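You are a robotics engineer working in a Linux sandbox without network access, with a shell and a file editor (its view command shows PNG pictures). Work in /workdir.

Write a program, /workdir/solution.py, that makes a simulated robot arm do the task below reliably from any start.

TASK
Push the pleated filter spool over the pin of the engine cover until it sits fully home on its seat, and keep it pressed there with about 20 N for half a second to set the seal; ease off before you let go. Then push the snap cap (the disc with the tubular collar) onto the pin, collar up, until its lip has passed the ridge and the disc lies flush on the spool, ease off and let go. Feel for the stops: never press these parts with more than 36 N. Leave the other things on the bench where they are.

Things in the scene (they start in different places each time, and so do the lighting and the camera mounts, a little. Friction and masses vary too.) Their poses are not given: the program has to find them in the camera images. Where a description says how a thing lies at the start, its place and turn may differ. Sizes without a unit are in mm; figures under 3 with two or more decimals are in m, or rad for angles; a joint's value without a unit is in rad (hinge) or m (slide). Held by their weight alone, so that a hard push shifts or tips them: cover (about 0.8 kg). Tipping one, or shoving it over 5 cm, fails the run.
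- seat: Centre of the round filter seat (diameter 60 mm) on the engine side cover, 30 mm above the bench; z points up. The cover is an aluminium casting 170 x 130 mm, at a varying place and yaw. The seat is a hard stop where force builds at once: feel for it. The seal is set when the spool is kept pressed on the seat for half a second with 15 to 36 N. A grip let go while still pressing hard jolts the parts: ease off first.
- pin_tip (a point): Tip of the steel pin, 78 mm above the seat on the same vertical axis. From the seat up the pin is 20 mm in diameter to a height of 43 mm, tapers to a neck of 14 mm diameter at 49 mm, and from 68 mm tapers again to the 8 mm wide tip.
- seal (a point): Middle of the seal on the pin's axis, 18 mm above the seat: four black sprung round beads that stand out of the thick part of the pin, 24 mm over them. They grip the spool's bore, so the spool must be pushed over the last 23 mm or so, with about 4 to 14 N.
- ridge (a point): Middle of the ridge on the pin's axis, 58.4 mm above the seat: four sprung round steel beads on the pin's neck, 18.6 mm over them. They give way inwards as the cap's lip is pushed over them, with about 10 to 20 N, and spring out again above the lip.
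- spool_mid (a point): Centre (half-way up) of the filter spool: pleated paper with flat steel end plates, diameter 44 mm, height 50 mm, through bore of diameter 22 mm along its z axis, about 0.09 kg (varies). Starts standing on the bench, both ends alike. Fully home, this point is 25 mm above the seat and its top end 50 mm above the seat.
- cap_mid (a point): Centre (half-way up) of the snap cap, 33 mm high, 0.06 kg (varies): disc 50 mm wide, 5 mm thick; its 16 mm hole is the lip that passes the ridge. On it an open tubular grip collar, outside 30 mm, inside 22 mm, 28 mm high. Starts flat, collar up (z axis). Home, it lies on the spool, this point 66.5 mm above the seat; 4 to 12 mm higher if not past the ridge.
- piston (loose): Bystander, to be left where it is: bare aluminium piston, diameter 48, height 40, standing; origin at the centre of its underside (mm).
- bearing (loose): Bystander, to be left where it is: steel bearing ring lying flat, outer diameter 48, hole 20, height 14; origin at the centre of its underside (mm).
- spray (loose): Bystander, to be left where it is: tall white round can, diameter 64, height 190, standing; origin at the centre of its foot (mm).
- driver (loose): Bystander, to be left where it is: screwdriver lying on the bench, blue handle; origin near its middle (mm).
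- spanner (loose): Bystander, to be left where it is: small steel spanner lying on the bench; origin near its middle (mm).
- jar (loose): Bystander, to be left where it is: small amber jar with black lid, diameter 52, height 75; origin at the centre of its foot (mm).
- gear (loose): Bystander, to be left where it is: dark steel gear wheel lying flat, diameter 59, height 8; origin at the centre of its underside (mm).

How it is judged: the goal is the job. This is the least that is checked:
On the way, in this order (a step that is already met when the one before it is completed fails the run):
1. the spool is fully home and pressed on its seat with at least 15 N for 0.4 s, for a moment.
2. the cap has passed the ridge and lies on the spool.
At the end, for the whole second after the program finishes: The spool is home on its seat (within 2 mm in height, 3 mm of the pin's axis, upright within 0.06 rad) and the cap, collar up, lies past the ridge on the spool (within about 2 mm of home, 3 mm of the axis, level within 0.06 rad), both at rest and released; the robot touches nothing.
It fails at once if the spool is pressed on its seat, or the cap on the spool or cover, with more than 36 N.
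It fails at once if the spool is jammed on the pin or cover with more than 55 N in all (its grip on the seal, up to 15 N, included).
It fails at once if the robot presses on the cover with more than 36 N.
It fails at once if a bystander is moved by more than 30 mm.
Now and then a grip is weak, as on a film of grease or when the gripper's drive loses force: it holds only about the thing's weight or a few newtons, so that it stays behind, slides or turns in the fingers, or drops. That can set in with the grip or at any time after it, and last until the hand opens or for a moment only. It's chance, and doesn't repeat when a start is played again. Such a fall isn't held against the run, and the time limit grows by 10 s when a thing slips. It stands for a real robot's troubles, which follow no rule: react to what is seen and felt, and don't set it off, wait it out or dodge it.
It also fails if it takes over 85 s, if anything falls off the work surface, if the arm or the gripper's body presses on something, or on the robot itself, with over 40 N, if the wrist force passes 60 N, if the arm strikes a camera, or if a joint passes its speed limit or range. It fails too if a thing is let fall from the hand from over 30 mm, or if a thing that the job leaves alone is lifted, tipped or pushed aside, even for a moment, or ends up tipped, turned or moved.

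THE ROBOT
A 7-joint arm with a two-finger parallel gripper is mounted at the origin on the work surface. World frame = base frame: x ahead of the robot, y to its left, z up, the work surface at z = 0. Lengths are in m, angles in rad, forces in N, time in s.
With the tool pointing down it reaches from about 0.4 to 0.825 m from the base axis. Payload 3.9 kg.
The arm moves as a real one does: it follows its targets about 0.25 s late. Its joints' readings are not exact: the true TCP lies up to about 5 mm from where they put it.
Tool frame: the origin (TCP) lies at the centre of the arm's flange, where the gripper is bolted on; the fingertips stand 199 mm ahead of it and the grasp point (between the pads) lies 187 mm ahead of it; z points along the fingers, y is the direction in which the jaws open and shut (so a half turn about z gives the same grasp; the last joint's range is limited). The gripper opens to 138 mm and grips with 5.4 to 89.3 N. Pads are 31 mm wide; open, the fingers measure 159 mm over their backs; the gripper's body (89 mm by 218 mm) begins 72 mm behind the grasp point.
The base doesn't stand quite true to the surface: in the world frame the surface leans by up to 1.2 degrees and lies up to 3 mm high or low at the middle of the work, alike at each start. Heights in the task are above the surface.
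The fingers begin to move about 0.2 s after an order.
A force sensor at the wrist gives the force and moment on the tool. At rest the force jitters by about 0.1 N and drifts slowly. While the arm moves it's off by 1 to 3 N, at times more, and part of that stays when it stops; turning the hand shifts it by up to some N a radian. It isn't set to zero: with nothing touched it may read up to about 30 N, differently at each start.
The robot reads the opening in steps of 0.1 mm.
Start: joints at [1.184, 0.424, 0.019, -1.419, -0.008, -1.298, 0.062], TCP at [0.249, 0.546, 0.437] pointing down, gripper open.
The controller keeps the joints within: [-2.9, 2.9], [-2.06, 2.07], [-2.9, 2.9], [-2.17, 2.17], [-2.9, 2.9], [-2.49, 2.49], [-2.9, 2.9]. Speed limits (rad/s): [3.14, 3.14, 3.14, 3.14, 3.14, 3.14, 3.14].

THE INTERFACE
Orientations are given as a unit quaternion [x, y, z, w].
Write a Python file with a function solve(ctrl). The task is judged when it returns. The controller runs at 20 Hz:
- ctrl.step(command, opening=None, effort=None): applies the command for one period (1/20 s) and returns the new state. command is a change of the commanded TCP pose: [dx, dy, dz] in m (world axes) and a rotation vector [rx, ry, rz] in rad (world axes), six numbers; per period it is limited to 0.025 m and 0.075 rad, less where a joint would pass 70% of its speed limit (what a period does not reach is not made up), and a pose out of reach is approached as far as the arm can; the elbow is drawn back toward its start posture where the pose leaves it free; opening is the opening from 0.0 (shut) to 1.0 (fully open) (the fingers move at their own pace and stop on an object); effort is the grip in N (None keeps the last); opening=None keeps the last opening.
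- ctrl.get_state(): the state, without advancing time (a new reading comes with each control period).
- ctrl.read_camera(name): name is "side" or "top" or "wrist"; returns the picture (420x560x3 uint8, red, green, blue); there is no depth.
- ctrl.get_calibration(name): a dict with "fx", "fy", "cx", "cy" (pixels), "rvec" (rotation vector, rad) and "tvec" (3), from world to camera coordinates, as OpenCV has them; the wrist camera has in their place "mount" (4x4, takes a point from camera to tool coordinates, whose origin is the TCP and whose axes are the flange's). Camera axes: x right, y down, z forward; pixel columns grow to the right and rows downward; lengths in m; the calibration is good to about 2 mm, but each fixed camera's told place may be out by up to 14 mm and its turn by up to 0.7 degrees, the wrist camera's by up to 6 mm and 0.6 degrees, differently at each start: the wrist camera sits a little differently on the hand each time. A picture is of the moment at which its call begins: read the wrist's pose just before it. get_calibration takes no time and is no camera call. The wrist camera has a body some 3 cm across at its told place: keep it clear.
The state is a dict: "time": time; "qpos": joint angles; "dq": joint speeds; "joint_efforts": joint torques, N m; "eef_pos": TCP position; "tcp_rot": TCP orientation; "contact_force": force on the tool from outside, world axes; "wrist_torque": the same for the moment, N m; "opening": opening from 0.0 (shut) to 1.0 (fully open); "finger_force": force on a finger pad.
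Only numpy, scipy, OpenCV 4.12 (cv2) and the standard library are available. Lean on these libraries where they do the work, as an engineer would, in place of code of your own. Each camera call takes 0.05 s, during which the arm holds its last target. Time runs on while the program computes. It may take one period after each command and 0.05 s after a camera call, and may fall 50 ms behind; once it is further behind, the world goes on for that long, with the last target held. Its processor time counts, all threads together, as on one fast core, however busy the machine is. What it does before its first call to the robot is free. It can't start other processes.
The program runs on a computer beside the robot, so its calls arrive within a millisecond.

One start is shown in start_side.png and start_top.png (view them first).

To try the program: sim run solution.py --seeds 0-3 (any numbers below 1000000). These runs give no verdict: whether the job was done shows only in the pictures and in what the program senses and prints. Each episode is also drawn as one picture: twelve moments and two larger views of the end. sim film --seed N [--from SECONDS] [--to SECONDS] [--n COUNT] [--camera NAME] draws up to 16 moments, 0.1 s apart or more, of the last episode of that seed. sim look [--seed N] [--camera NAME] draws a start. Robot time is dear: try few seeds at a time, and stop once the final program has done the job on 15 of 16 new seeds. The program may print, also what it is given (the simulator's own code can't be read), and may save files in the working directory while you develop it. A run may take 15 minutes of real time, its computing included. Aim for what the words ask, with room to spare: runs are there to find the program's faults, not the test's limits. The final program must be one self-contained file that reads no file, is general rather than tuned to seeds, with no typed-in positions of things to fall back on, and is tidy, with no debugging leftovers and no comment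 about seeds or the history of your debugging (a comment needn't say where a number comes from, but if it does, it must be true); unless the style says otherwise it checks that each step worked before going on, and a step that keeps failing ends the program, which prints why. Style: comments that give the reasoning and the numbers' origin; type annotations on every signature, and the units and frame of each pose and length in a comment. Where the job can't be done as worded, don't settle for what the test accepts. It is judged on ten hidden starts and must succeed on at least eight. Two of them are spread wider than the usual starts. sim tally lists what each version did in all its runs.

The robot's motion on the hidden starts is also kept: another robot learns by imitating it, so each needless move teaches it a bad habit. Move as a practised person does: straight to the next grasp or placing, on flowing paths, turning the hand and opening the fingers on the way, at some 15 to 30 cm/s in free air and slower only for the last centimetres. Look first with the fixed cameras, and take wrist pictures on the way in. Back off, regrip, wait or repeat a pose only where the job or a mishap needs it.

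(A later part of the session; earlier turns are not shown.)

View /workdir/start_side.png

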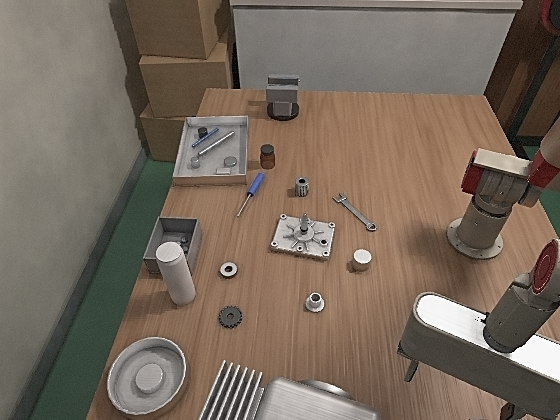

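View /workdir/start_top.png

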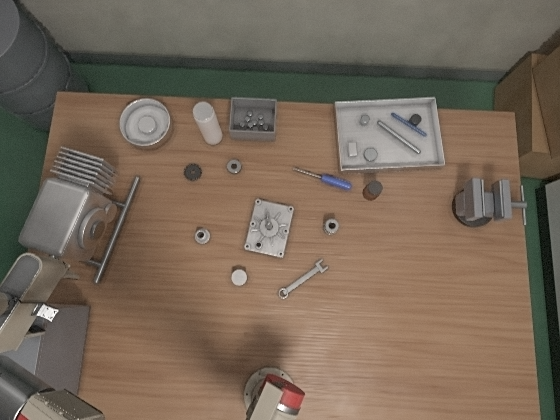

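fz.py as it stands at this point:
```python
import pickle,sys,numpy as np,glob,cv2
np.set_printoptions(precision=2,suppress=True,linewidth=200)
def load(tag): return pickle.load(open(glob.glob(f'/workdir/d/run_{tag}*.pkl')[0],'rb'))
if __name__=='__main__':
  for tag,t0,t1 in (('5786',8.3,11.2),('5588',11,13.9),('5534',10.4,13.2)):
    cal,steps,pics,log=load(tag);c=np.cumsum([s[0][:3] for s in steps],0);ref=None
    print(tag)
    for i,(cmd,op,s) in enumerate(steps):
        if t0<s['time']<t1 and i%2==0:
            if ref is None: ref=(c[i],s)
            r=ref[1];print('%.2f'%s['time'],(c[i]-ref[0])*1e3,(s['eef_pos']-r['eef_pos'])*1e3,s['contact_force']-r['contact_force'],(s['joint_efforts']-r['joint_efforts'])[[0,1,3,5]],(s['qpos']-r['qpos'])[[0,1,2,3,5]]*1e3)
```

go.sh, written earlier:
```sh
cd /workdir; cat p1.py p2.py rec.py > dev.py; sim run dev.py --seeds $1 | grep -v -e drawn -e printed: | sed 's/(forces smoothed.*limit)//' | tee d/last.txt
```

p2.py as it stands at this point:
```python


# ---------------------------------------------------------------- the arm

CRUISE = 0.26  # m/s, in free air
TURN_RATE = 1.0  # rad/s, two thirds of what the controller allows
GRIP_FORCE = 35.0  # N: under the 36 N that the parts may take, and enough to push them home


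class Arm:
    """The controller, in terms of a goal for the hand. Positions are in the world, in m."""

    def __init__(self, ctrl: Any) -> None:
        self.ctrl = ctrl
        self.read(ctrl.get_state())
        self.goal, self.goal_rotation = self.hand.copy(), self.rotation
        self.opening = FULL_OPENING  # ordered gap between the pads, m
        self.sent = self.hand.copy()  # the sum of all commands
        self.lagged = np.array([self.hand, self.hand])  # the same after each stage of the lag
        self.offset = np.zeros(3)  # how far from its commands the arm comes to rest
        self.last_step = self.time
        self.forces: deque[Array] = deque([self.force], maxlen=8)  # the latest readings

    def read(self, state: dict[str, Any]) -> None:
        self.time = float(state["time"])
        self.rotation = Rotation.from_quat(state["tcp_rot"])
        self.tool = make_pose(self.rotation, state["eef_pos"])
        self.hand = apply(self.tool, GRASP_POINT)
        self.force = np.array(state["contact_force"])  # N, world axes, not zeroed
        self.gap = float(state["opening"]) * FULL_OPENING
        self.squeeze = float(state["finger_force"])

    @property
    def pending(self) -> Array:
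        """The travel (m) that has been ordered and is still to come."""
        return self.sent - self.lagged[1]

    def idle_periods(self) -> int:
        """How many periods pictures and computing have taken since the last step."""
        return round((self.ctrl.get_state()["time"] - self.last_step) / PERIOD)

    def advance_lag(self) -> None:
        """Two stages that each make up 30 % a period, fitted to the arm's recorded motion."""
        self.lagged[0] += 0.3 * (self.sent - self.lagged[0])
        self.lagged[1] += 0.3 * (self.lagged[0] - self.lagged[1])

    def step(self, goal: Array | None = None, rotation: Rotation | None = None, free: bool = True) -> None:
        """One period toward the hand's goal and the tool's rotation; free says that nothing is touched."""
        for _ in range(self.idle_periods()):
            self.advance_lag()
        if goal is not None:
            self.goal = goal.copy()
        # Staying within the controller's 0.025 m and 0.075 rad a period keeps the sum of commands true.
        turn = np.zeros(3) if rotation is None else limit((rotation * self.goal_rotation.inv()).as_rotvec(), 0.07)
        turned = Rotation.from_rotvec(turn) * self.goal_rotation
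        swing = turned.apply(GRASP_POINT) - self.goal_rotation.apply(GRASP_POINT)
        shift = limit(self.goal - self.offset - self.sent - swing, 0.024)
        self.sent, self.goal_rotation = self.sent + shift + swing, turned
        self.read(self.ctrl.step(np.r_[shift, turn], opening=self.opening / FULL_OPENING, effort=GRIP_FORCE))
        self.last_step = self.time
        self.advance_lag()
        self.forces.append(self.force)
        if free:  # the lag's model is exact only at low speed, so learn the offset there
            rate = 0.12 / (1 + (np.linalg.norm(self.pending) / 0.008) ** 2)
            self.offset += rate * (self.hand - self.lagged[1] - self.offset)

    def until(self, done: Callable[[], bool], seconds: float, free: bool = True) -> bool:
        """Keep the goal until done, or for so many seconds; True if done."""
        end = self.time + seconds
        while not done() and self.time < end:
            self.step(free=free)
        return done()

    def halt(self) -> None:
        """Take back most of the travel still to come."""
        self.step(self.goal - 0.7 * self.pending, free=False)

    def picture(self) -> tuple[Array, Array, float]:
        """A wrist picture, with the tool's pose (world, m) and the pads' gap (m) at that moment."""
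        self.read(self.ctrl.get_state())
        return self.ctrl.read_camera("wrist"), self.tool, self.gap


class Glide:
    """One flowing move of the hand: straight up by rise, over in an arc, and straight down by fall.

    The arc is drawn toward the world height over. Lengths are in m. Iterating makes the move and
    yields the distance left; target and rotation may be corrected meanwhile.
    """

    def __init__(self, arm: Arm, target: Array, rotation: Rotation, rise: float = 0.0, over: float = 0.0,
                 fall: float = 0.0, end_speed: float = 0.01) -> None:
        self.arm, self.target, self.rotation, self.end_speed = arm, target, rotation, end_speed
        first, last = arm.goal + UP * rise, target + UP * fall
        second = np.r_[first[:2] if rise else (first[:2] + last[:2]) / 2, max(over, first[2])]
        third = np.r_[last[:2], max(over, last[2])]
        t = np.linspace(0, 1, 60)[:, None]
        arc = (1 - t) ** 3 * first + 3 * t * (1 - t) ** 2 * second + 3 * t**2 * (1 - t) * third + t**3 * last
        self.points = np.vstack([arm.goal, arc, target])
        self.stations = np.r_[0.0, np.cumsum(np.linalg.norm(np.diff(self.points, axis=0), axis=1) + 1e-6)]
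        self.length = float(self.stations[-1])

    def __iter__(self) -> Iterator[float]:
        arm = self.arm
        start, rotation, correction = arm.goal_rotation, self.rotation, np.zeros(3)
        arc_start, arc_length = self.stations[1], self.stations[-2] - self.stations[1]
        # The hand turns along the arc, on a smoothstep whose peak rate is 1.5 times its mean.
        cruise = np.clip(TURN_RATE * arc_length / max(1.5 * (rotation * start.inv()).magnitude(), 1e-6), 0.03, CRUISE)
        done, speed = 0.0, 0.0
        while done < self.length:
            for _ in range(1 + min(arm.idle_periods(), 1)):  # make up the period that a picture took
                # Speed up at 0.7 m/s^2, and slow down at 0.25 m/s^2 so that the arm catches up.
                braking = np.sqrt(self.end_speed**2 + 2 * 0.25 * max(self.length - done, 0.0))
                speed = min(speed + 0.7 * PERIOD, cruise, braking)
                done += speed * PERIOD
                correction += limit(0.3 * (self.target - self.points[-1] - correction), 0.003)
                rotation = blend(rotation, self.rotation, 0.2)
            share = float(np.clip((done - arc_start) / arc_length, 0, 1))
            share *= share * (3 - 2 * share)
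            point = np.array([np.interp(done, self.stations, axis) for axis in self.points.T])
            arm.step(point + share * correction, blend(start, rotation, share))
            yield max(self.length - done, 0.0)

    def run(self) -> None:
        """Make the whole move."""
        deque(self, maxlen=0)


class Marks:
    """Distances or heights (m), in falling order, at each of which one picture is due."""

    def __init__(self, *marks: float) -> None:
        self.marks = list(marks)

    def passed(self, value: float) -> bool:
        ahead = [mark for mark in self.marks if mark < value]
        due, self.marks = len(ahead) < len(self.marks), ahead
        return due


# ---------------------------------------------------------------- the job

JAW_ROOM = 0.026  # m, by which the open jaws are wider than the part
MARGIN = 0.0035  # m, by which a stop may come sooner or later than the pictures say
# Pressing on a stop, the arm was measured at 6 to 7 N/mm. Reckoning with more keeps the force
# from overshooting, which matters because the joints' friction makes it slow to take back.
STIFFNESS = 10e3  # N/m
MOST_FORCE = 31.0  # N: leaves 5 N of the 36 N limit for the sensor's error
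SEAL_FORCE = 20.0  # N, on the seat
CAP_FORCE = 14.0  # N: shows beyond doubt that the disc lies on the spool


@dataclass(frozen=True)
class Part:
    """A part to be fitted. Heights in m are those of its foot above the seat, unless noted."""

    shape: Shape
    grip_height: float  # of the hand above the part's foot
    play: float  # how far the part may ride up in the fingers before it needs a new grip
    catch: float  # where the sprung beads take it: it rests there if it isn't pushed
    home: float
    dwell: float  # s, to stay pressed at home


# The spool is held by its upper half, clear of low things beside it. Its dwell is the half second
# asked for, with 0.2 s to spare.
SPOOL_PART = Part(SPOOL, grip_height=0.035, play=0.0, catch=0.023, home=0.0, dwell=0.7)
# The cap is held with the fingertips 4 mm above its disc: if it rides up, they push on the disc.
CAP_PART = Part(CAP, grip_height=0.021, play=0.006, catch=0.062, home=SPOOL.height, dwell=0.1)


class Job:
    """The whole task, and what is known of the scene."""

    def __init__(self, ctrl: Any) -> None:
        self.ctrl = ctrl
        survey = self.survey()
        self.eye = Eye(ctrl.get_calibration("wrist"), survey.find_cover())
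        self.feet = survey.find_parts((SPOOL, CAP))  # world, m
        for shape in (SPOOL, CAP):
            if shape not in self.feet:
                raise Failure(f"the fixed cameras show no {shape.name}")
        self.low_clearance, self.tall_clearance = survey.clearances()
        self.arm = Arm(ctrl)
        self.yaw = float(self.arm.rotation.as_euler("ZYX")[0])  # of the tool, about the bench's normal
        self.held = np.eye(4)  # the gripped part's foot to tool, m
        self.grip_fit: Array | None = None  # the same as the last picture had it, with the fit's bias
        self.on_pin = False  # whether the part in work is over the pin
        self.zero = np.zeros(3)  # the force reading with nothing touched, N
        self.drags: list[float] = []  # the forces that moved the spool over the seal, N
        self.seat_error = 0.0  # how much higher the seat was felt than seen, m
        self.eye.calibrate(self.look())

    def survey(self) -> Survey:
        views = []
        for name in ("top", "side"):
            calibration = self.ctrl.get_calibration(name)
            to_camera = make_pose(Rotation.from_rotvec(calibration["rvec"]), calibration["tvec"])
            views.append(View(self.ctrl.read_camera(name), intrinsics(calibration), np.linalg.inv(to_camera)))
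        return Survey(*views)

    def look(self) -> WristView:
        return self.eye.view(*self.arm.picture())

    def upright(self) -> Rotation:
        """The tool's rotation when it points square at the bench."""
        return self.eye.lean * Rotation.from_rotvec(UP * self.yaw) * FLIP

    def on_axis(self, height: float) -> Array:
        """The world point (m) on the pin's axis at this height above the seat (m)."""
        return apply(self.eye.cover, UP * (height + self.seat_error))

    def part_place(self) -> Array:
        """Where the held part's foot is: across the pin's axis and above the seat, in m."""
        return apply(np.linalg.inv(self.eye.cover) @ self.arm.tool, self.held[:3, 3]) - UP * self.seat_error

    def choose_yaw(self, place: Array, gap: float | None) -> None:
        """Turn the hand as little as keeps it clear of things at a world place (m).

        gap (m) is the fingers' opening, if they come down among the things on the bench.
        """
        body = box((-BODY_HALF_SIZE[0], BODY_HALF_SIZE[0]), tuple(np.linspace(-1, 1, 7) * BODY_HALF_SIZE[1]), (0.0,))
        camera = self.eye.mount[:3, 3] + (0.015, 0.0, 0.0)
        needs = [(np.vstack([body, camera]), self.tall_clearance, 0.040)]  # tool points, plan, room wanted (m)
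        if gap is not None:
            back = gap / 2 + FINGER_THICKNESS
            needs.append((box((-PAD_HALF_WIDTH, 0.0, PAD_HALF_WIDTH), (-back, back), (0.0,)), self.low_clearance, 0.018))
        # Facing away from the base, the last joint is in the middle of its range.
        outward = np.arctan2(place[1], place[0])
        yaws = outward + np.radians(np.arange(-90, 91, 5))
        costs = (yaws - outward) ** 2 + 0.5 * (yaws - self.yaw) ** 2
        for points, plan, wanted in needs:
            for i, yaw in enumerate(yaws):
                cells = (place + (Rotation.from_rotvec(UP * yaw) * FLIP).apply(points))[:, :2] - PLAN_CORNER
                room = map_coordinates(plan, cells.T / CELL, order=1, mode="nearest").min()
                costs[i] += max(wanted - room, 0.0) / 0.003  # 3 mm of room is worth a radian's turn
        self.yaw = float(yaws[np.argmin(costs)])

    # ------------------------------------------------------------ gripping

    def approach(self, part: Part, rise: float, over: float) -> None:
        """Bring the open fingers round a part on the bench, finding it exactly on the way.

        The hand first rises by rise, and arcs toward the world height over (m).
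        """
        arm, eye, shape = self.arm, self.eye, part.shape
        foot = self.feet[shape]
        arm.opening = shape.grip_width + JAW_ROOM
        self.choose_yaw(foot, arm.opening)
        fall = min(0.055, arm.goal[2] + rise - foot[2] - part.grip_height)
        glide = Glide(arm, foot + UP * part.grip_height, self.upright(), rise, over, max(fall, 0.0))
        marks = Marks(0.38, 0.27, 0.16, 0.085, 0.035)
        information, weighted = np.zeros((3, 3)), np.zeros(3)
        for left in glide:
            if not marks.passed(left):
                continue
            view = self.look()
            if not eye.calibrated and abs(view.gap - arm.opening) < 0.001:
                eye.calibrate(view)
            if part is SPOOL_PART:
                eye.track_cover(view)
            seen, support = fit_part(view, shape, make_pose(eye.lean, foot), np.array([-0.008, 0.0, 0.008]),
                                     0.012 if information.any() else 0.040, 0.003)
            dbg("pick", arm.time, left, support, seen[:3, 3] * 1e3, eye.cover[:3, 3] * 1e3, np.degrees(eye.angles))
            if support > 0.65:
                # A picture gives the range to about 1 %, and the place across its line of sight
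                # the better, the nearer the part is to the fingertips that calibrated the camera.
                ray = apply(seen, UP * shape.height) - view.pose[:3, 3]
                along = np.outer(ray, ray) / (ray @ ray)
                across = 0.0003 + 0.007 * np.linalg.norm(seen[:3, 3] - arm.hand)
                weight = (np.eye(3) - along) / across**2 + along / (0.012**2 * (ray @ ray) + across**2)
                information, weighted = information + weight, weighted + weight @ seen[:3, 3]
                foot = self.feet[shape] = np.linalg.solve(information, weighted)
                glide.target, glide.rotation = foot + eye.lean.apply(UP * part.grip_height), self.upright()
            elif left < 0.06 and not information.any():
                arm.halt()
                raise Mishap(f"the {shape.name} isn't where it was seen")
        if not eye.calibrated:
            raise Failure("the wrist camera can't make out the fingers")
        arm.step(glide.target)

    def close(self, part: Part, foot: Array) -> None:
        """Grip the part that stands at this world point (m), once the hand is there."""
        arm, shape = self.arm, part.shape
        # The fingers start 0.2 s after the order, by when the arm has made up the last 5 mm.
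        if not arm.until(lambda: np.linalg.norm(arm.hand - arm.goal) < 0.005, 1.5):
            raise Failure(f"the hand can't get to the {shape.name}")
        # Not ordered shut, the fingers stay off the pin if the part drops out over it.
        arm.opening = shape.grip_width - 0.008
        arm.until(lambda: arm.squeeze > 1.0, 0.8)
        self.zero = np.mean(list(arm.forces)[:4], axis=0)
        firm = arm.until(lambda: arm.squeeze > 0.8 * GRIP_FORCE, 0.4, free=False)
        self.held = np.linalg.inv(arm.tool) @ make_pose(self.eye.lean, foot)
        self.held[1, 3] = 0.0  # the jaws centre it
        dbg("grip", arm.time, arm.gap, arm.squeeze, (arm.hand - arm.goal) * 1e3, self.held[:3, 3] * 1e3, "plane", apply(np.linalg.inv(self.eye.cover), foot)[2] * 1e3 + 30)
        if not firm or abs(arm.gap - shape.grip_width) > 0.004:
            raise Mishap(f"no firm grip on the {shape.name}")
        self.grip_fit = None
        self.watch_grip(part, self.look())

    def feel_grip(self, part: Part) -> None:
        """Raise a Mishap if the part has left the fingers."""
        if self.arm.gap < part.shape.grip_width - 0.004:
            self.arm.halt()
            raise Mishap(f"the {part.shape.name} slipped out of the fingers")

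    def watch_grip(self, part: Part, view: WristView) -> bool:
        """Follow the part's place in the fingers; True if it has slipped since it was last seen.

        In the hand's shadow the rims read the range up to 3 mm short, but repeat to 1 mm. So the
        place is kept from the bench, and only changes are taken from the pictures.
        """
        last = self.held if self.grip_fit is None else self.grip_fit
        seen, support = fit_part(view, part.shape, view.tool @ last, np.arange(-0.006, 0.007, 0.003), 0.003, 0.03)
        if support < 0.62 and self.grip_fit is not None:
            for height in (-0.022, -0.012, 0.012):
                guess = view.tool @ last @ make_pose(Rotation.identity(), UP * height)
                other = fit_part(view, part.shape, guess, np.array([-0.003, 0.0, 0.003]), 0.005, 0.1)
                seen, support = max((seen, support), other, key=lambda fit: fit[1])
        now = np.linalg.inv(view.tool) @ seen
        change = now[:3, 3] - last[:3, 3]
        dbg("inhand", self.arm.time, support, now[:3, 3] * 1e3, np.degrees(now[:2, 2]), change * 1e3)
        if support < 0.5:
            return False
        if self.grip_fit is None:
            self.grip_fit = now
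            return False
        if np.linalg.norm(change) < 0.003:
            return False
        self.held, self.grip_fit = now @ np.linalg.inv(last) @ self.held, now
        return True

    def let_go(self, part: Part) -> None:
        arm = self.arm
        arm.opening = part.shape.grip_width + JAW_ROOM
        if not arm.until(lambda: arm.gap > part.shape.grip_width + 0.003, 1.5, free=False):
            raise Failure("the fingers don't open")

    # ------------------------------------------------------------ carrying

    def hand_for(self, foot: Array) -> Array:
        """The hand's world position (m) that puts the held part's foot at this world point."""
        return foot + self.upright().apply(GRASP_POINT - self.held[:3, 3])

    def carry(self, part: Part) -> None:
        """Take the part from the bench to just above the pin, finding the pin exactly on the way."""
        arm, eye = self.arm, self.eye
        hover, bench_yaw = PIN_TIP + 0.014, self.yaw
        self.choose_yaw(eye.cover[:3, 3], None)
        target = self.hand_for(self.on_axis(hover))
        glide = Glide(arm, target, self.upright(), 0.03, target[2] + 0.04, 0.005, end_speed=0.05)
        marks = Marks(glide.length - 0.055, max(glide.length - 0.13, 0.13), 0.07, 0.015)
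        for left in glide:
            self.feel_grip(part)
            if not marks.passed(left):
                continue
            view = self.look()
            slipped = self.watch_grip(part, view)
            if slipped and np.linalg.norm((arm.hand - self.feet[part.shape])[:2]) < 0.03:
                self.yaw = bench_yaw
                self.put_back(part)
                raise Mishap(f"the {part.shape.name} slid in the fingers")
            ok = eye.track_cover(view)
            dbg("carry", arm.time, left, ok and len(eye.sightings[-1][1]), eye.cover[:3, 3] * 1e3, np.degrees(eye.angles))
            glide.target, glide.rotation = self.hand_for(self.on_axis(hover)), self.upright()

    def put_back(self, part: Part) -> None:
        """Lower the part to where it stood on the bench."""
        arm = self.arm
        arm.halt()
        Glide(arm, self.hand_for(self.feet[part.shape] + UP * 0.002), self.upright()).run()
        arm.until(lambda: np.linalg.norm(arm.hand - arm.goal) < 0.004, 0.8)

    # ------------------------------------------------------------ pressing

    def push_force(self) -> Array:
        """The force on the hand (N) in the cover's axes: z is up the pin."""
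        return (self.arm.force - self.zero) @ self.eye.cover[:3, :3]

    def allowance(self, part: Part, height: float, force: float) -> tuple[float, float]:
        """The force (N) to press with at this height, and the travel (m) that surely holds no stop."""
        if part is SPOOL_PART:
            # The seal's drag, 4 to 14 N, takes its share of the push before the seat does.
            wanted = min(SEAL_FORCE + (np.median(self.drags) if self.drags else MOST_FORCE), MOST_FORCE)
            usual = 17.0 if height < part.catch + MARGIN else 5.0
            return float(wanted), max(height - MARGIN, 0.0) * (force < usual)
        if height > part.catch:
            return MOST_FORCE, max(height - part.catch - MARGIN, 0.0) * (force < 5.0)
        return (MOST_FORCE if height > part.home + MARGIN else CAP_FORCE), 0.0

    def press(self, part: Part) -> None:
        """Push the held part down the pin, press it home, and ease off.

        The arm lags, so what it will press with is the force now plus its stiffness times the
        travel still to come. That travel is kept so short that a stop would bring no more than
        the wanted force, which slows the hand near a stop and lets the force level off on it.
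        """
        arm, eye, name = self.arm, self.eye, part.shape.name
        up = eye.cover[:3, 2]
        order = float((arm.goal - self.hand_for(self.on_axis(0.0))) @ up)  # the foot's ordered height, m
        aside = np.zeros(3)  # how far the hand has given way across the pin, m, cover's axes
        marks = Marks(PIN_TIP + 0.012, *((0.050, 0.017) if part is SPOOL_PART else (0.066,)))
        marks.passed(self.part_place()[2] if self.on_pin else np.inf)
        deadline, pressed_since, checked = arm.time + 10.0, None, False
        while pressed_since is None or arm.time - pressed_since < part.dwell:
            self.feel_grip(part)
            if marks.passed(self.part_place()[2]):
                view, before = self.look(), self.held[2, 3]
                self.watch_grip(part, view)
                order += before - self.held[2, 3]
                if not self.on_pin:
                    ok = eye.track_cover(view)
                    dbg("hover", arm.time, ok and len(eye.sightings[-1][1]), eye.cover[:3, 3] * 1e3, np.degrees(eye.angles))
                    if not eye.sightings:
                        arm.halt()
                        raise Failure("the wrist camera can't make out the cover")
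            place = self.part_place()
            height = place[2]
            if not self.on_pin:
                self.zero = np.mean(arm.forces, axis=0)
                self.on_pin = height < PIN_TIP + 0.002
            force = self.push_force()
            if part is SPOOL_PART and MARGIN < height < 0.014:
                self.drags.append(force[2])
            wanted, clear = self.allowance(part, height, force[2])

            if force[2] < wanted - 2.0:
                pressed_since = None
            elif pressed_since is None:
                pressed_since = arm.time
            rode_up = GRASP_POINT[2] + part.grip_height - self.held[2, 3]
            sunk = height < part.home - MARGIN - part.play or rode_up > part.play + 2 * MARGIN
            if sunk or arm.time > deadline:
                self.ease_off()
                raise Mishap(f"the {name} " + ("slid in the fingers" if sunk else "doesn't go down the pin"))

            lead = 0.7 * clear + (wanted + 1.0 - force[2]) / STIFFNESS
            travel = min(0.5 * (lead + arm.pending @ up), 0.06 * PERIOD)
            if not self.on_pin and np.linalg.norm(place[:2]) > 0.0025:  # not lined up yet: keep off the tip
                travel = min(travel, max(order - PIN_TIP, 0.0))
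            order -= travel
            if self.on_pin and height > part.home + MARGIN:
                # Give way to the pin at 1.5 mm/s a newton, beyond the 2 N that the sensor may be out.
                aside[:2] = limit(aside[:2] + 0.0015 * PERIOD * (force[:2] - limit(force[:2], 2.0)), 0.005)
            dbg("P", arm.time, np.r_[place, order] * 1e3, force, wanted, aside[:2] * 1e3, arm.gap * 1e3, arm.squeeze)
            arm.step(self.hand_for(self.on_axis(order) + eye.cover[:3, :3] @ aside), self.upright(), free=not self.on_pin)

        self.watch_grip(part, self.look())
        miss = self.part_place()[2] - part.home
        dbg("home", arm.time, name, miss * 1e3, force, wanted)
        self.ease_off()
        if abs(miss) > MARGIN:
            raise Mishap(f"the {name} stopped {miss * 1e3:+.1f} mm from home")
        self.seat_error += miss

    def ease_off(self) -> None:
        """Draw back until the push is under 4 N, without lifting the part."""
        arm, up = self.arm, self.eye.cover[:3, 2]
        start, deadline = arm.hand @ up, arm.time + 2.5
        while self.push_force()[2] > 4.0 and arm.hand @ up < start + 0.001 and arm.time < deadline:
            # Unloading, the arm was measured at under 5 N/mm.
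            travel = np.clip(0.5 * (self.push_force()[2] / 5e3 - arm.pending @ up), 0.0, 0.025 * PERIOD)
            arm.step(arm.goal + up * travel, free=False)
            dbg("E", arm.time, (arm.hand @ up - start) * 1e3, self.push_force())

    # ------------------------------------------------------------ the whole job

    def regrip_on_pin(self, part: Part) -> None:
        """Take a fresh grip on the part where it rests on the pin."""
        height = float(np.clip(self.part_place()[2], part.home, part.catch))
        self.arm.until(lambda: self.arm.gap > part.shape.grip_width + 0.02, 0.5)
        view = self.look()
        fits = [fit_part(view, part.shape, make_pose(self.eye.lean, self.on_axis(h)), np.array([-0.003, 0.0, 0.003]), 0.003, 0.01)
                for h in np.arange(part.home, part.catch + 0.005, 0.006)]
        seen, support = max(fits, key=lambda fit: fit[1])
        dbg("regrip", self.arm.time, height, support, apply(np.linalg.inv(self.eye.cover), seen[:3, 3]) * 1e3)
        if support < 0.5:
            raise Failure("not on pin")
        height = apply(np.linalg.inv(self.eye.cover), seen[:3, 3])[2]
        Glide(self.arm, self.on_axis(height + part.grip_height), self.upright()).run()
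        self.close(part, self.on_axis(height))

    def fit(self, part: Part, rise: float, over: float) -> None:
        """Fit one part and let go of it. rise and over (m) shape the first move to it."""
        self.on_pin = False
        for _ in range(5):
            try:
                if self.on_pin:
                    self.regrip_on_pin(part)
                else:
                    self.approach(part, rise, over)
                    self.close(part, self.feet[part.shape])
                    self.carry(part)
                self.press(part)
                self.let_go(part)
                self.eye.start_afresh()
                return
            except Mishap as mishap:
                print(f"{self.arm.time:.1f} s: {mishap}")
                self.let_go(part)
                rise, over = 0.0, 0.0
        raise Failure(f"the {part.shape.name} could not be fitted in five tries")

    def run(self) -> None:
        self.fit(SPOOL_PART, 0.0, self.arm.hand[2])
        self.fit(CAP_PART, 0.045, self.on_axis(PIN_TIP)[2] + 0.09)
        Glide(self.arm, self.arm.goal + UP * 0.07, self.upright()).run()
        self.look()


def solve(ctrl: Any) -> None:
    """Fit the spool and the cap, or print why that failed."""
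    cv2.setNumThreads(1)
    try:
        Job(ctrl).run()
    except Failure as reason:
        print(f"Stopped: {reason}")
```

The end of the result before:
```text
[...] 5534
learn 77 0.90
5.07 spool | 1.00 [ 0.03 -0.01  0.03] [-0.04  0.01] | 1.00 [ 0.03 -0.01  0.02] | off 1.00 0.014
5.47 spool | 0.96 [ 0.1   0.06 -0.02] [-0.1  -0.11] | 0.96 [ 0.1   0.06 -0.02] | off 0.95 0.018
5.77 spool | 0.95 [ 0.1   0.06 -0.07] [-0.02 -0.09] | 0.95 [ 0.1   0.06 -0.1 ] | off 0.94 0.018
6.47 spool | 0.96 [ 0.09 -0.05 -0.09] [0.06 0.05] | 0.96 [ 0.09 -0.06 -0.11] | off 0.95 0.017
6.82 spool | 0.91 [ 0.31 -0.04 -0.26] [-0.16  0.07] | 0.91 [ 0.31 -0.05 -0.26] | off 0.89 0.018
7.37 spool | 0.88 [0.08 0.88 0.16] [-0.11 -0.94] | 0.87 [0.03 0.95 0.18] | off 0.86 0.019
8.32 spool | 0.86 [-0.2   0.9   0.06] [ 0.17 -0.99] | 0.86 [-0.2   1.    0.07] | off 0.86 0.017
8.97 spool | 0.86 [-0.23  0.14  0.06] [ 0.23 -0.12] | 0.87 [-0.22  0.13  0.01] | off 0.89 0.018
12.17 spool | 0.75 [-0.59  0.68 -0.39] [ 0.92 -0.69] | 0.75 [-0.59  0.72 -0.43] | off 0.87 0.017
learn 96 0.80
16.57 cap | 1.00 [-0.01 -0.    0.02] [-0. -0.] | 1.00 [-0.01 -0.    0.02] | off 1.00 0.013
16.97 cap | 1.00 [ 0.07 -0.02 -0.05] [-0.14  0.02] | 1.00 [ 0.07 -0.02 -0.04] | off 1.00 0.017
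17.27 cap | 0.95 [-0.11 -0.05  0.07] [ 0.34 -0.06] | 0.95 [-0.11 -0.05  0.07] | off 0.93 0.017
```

```bash
cd /workdir; python3 - <<'E'
s=open('p2.py').read()
def rep(a,b,n=1):
    global s
    assert s.count(a)>=1,a
    s=s.replace(a,b)
def between(a,b,new):
    global s
    i=s.index(a);j=s.index(b,i);s=s[:i]+new+s[j:]
rep("JAW_ROOM = 0.026  # m, by which the open jaws are wider than the part","OPEN_GAP = 0.068  # m: 12 mm of room on each side of the spool")
rep("shape.grip_width + JAW_ROOM","OPEN_GAP");rep("part.OPEN_GAP","OPEN_GAP")
rep("measured at 6 to 7 N/mm","measured at 4 to 7 N/mm");rep("STIFFNESS = 10e3","STIFFNESS = 8e3")
rep("np.array([-0.008, 0.0, 0.008]),\n                                     0.012","0.010,\n                                     0.012")
rep("        self.grip_fit: Array | None = None  # the same as the last picture had it, with the fit's bias\n","        self.rims: Edges | None = None  # its rims as they showed at the grip\n        self.turned = 0.0  # how far it has turned in the fingers, rad about the tool's y\n")
rep("""        self.grip_fit = None
        self.watch_grip(part, self.look())
""","""        self.rims = None
        self.watch_grip(part, self.look())
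""")
between("    def watch_grip","    def let_go",'''    def watch_grip(self, part: Part, view: WristView) -> bool:
        """Follow the part's place in the fingers; True if it has slipped since it was last seen."""
        if self.rims is None:
            self.rims = learn_rims(view, part.shape, view.tool @ self.held)
            return False
        seen, support = fit_part(view, part.shape, view.tool @ self.held, 0.024, 0.005, 0.1, self.rims)
        now = np.linalg.inv(view.tool) @ seen
        change = (now - self.held)[:3, 3] * (1, 0, 1)  # the pads leave it no play along y
        sight = now[:3, 3] - self.eye.mount[:3, 3]
        dbg("inhand", self.arm.time, support, now[:3, 3] * 1e3, np.degrees(now[:2, 2]), change * 1e3)
        # A part that sits still reads up to 3 mm off along the line of sight, and half that across it.
        across = np.linalg.norm(np.cross(change, sight)) / np.linalg.norm(sight)
        if support < 0.55 or (np.linalg.norm(change) < 0.004 and across < 0.002):
            return False
        self.held = make_pose(Rotation.from_matrix(now[:3, :3]), self.held[:3, 3] + change)
        turned = float(np.arctan2(-now[0, 2], -now[2, 2]))
        self.turned = turned if abs(turned) > 0.05 else 0.0  # less is the fit's noise
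        return True

''')
rep('''        """The tool's rotation when it points square at the bench."""
        return self.eye.lean * Rotation.from_rotvec(UP * self.yaw) * FLIP''','''        """The tool's rotation that sets it, or the part it holds, square to the bench."""
        return self.eye.lean * Rotation.from_rotvec(UP * self.yaw) * FLIP * Rotation.from_euler("y", -self.turned)''')
rep("        arm.opening = OPEN_GAP\n        if not arm.until","        arm.opening, self.turned = OPEN_GAP, 0.0\n        if not arm.until")
rep('''        if height > part.catch:
''','''        if height > PIN_TIP - 0.002:  # the cap's hole leaves only 4 mm round the tip, so it may land on it
            return MOST_FORCE, max(height - PIN_TIP, 0.0)
        if height > part.catch:
''')
rep("(MOST_FORCE if height > part.home + MARGIN else CAP_FORCE)","(MOST_FORCE if height > part.home + MARGIN else CAP_FORCE)")
rep("CAP_FORCE = 14.0","CAP_FORCE = 15.0")
rep('''            if force[2] < wanted - 2.0:
''','''            if force[2] < min(wanted, MOST_FORCE - 1.5 + 3.0) - 3.0:
''')
rep("if force[2] < min(wanted, MOST_FORCE - 1.5 + 3.0) - 3.0:","if force[2] < wanted - (3.0 if wanted < MOST_FORCE else 1.5):")
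rep('''            lead = 0.7 * clear + (wanted + 1.0 - force[2]) / STIFFNESS
''','''            # As the elbow creeps back to its posture, the joints' friction turns round, which adds up
            # to 12 N/s unordered. Near the wanted force, any rise is therefore carried 0.3 s ahead.
            rise = max((arm.forces[-1] - arm.forces[-4]) @ up, 0.0) / (3 * PERIOD)
            coming = max(0.3 * rise + STIFFNESS * min(arm.pending @ up, 0.0), 0.0) if force[2] > wanted - 5.0 else 0.0
            excess = force[2] + coming - wanted - 0.5
            lead = 0.7 * clear - (2.0 if excess > 0 else 1.0) * excess / STIFFNESS
''')
rep("> 0.0025:  # not lined","> 0.003:  # not lined")
rep("deadline, pressed_since, checked = arm.time + 10.0, None, False","deadline, pressed_since = arm.time + 10.0, None")
rep("dwell=0.7","dwell=0.55");rep("with 0.2 s to spare.","and easing off adds 0.2 s.");rep("dwell=0.1","dwell=0.05")
rep('until the push is under 4 N, without lifting the part."""','''until the push is fading out, without lifting the part.

        The fingers are ordered open at 7 N: the arm's lag takes that to a few newtons before they
        move. Drawing back further frees the wrist's joints with a jerk that drags the cover along.
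        """''')
rep("> 4.0 and arm.hand","> 7.0 and arm.hand")
rep("self.seat_error += miss","self.seat_error += miss / 2  # the other half is taken to lie in the grip")
rep('''h)), np.array([-0.003, 0.0, 0.003]), 0.003, 0.01)''','''h)), 0.003, 0.003, 0.01)''')
rep("        self.on_pin = False\n        for _","        self.on_pin = False\n        for _")
rep("            if support > 0.65:","            if support > 0.62:")
open('p2.py','w').write(s)
E
cat > summ.py <<'E'
import re,sys
from fz import *
txt=open('/workdir/d/last.txt').read()
for seed,tag in zip(re.findall(r'seed (\d+):',txt),re.findall(r'tag (\d+)',txt)):
    cal,steps,pics,log=load(tag);print('== seed',seed,tag)
    P=[a for a in log if a[0]=='P']
    print('  pick sup',np.array([a[3] for a in log if a[0]=='pick']),' inhand min %.2f'%min([a[2] for a in log if a[0]=='inhand']+[1]),'maxchg %.1f'%max([np.linalg.norm(a[5]) for a in log if a[0]=='inhand']+[0]), 'holes',[int(a[3]) for a in log if a[0]=='carry']+['|']+[int(a[2]) for a in log if a[0]=='hover'])
    for h in [a for a in log if a[0]=='home']:
        sp=h[2]=='spool';Q=[a for a in P if (a[6]>36)==sp]
        tip=min(Q,key=lambda a:abs(a[2][2]-78));fz=np.array([a[3] for a in Q]);E=[a for a in log if a[0]=='E' and 0<a[1]-h[1]<3]
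        g=[a for a in log if a[0]=='grip' and a[1]<h[1]][-1]
        mid=[a[3][2] for a in Q if (3<a[2][2]<24 if sp else 55<a[2][2]<65)]
        print('  %s t=%.1f..%.1f..%.1f miss %.1f want %.1f F %.1f peakE %.1f endE %.1f mid %.1f lat %.1f'%(h[2],g[1],Q[0][1],h[1],h[3],h[5],h[4][2],max([a[3][2] for a in E]+[0]),E[-1][3][2] if E else -1,max(mid+[0]),np.linalg.norm(fz[:,:2],axis=1).max()),'tip',tip[2][:2],'aside',Q[-1][5],'held',g[5],'plane %.1f'%g[7])
E
bash go.sh 2-9; python3 summ.py
```

```text
seed 2: ran (26.22 s, 0.28 s of it while the program computed)
  peaks : {'wrist_N': 26.57, 'joint_speed': 0.17}
    8.4 s: the spool slid in the fingers
    tag 57868565
seed 3: ran (30.62 s, 0.28 s of it while the program computed)
  peaks : {'wrist_N': 32.25, 'joint_speed': 0.21}
    12.1 s: the spool slid in the fingers
    tag 55340141
seed 4: ran (24.39 s, 0.29 s of it while the program computed)
  peaks : {'wrist_N': 27.06, 'joint_speed': 0.19}
    tag 56335270
seed 5: ran (25.27 s, 0.28 s of it while the program computed)
  peaks : {'wrist_N': 26.21, 'joint_speed': 0.22}
    tag 55985602
seed 6: ran (23.57 s, 0.27 s of it while the program computed)
  peaks : {'wrist_N': 27.19, 'joint_speed': 0.17}
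    tag 57290551
seed 7: ran (25.47 s, 0.27 s of it while the program computed)
  peaks : {'wrist_N': 23.58, 'joint_speed': 0.23}
    tag 56442410
seed 8: stopped at 4.30 s: the force at the wrist passed 60 N (4.3 s, 0.31 s of it while the program computed)
  peaks : {'wrist_N': 60.26, 'joint_speed': 0.17}
    tag 57108659
seed 9: ran (23.31 s, 0.31 s of it while the program computed)
  peaks : {'wrist_N': 29.7, 'joint_speed': 0.22}
    tag 58571240
8 run
== seed 2 57868565
  pick sup [0.85 0.78 0.79 0.83 0.81 0.   0.97 0.9  0.91 0.85]  inhand min 0.63 maxchg 2.1 holes [0, 0, 4, 4, 0, 0, 4, 4, '|', 5, 4]
  spool t=9.7..5.4..12.7 miss 1.6 want 25.0 F 24.1 peakE 25.3 endE 6.8 mid 7.4 lat 8.6 tip [-0.46 -0.57] aside [0. 0.] held [ -1.57   0.   224.07] plane 32.5
  cap t=16.8..18.5..22.4 miss -1.8 want 15.0 F 12.2 peakE 12.9 endE 6.4 mid 8.1 lat 2.6 tip [0.34 0.91] aside [-0.  0.] held [ -0.16   0.   209.51] plane 2.4
== seed 3 55340141
  pick sup [0.73 0.86 0.84 0.87 0.88 0.   0.91 0.97 0.99 0.84]  inhand min 0.72 maxchg 2.9 holes [0, 0, 5, 5, 0, 0, 4, 4, '|', 4, 5]
  spool t=13.1..7.0..16.8 miss 3.5 want 31.0 F 31.4 peakE 31.5 endE 6.6 mid 31.6 lat 6.6 tip [ 0.72 -1.55] aside [-4.96  0.67] held [ -2.2    0.   223.52] plane 33.9
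  cap t=21.0..23.1..27.1 miss -3.1 want 15.0 F 12.4 peakE 14.2 endE 6.5 mid 7.8 lat 4.3 tip [-0.71  1.1 ] aside [-0.01  0.  ] held [ -0.2    0.   209.07] plane -2.5
== seed 4 56335270
  pick sup [0.   0.88 0.91 0.94 0.93 0.   0.97 0.98 0.94 0.75]  inhand min 0.74 maxchg 1.8 holes [0, 0, 3, 4, 0, 0, 3, 4, '|', 3, 4]
  spool t=5.2..6.9..10.9 miss 0.6 want 25.5 F 25.8 peakE 26.9 endE 6.6 mid 6.8 lat 7.8 tip [ 1.72 -3.23] aside [-0.46 -0.09] held [  0.12   0.   219.96] plane 2.0
  cap t=15.2..17.4..20.8 miss 1.2 want 15.0 F 12.5 peakE 13.9 endE 7.0 mid 7.8 lat 3.8 tip [-0.3   0.07] aside [-0.15 -0.43] held [ -0.49   0.   209.78] plane 0.7
== seed 5 55985602
  pick sup [0.79 0.86 0.91 0.85 0.92 0.   0.   0.96 0.92 0.8 ]  inhand min 0.74 maxchg 1.3 holes [0, 0, 5, 5, 0, 0, 3, 4, '|', 3, 4]
  spool t=4.9..7.0..11.4 miss -0.8 want 24.7 F 25.4 peakE 26.7 endE 6.6 mid 7.1 lat 4.8 tip [1.89 0.92] aside [0. 0.] held [ -0.08   0.   221.03] plane 2.2
  cap t=15.7..17.6..21.3 miss 0.9 want 15.0 F 12.5 peakE 13.4 endE 6.5 mid 8.3 lat 2.8 tip [-0.95  0.08] aside [0. 0.] held [ -0.58   0.   209.61] plane -1.0
== seed 6 57290551
  pick sup [0.85 0.93 0.9  0.94 0.95 0.   0.   0.   0.93 0.88]  inhand min 0.62 maxchg 2.0 holes [0, 0, 0, 3, 0, 0, 6, 5, '|', 4, 4]
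  spool t=3.9..5.5..9.4 miss -0.3 want 24.5 F 26.5 peakE 26.6 endE 6.3 mid 7.1 lat 7.9 tip [-0.47  0.69] aside [-0.06 -0.01] held [ -0.6    0.   222.15] plane -7.2
  cap t=13.8..15.9..19.7 miss 0.4 want 15.0 F 12.1 peakE 13.0 endE 6.4 mid 8.2 lat 1.2 tip [-0.   -0.89] aside [0. 0.] held [ -0.34   0.   209.12] plane 4.0
== seed 7 56442410
  pick sup [0.   0.85 0.83 0.9  0.89 0.   0.99 0.99 0.97 0.9 ]  inhand min 0.72 maxchg 1.4 holes [0, 0, 5, 4, 0, 0, 3, 5, '|', 3, 4]
  spool t=5.3..7.8..12.1 miss 0.2 want 24.8 F 24.1 peakE 24.5 endE 6.2 mid 7.4 lat 3.2 tip [ 1.43 -1.46] aside [-0.03  0.03] held [  0.28   0.   219.67] plane 4.2
  cap t=16.3..18.2..21.8 miss -0.8 want 15.0 F 12.3 peakE 13.5 endE 6.4 mid 7.8 lat 3.8 tip [ 0.2  -0.77] aside [-0.01 -0.07] held [ -0.44   0.   209.44] plane -1.9
== seed 8 57108659
  pick sup [0.   0.86 0.89 0.96 0.96]  inhand min 0.94 maxchg 11.2 holes ['|']
== seed 9 58571240
  pick sup [0.   0.7  0.86 0.86 0.88 0.   0.   0.85 0.97 0.83]  inhand min 0.72 maxchg 1.7 holes [0, 0, 6, 5, 0, 0, 4, 3, '|', 4, 4]
  spool t=3.7..5.4..9.4 miss -1.3 want 25.3 F 30.3 peakE 25.8 endE 6.9 mid 7.7 lat 7.9 tip [1.86 1.12] aside [0. 0.] held [ -0.87   0.   222.47] plane -0.6
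  cap t=13.4..15.4..19.4 miss 0.2 want 15.0 F 12.2 peakE 12.8 endE 6.8 mid 8.1 lat 2.6 tip [ 0.47 -1.25] aside [0. 0.] held [  0.21   0.   208.97] plane 1.2
```

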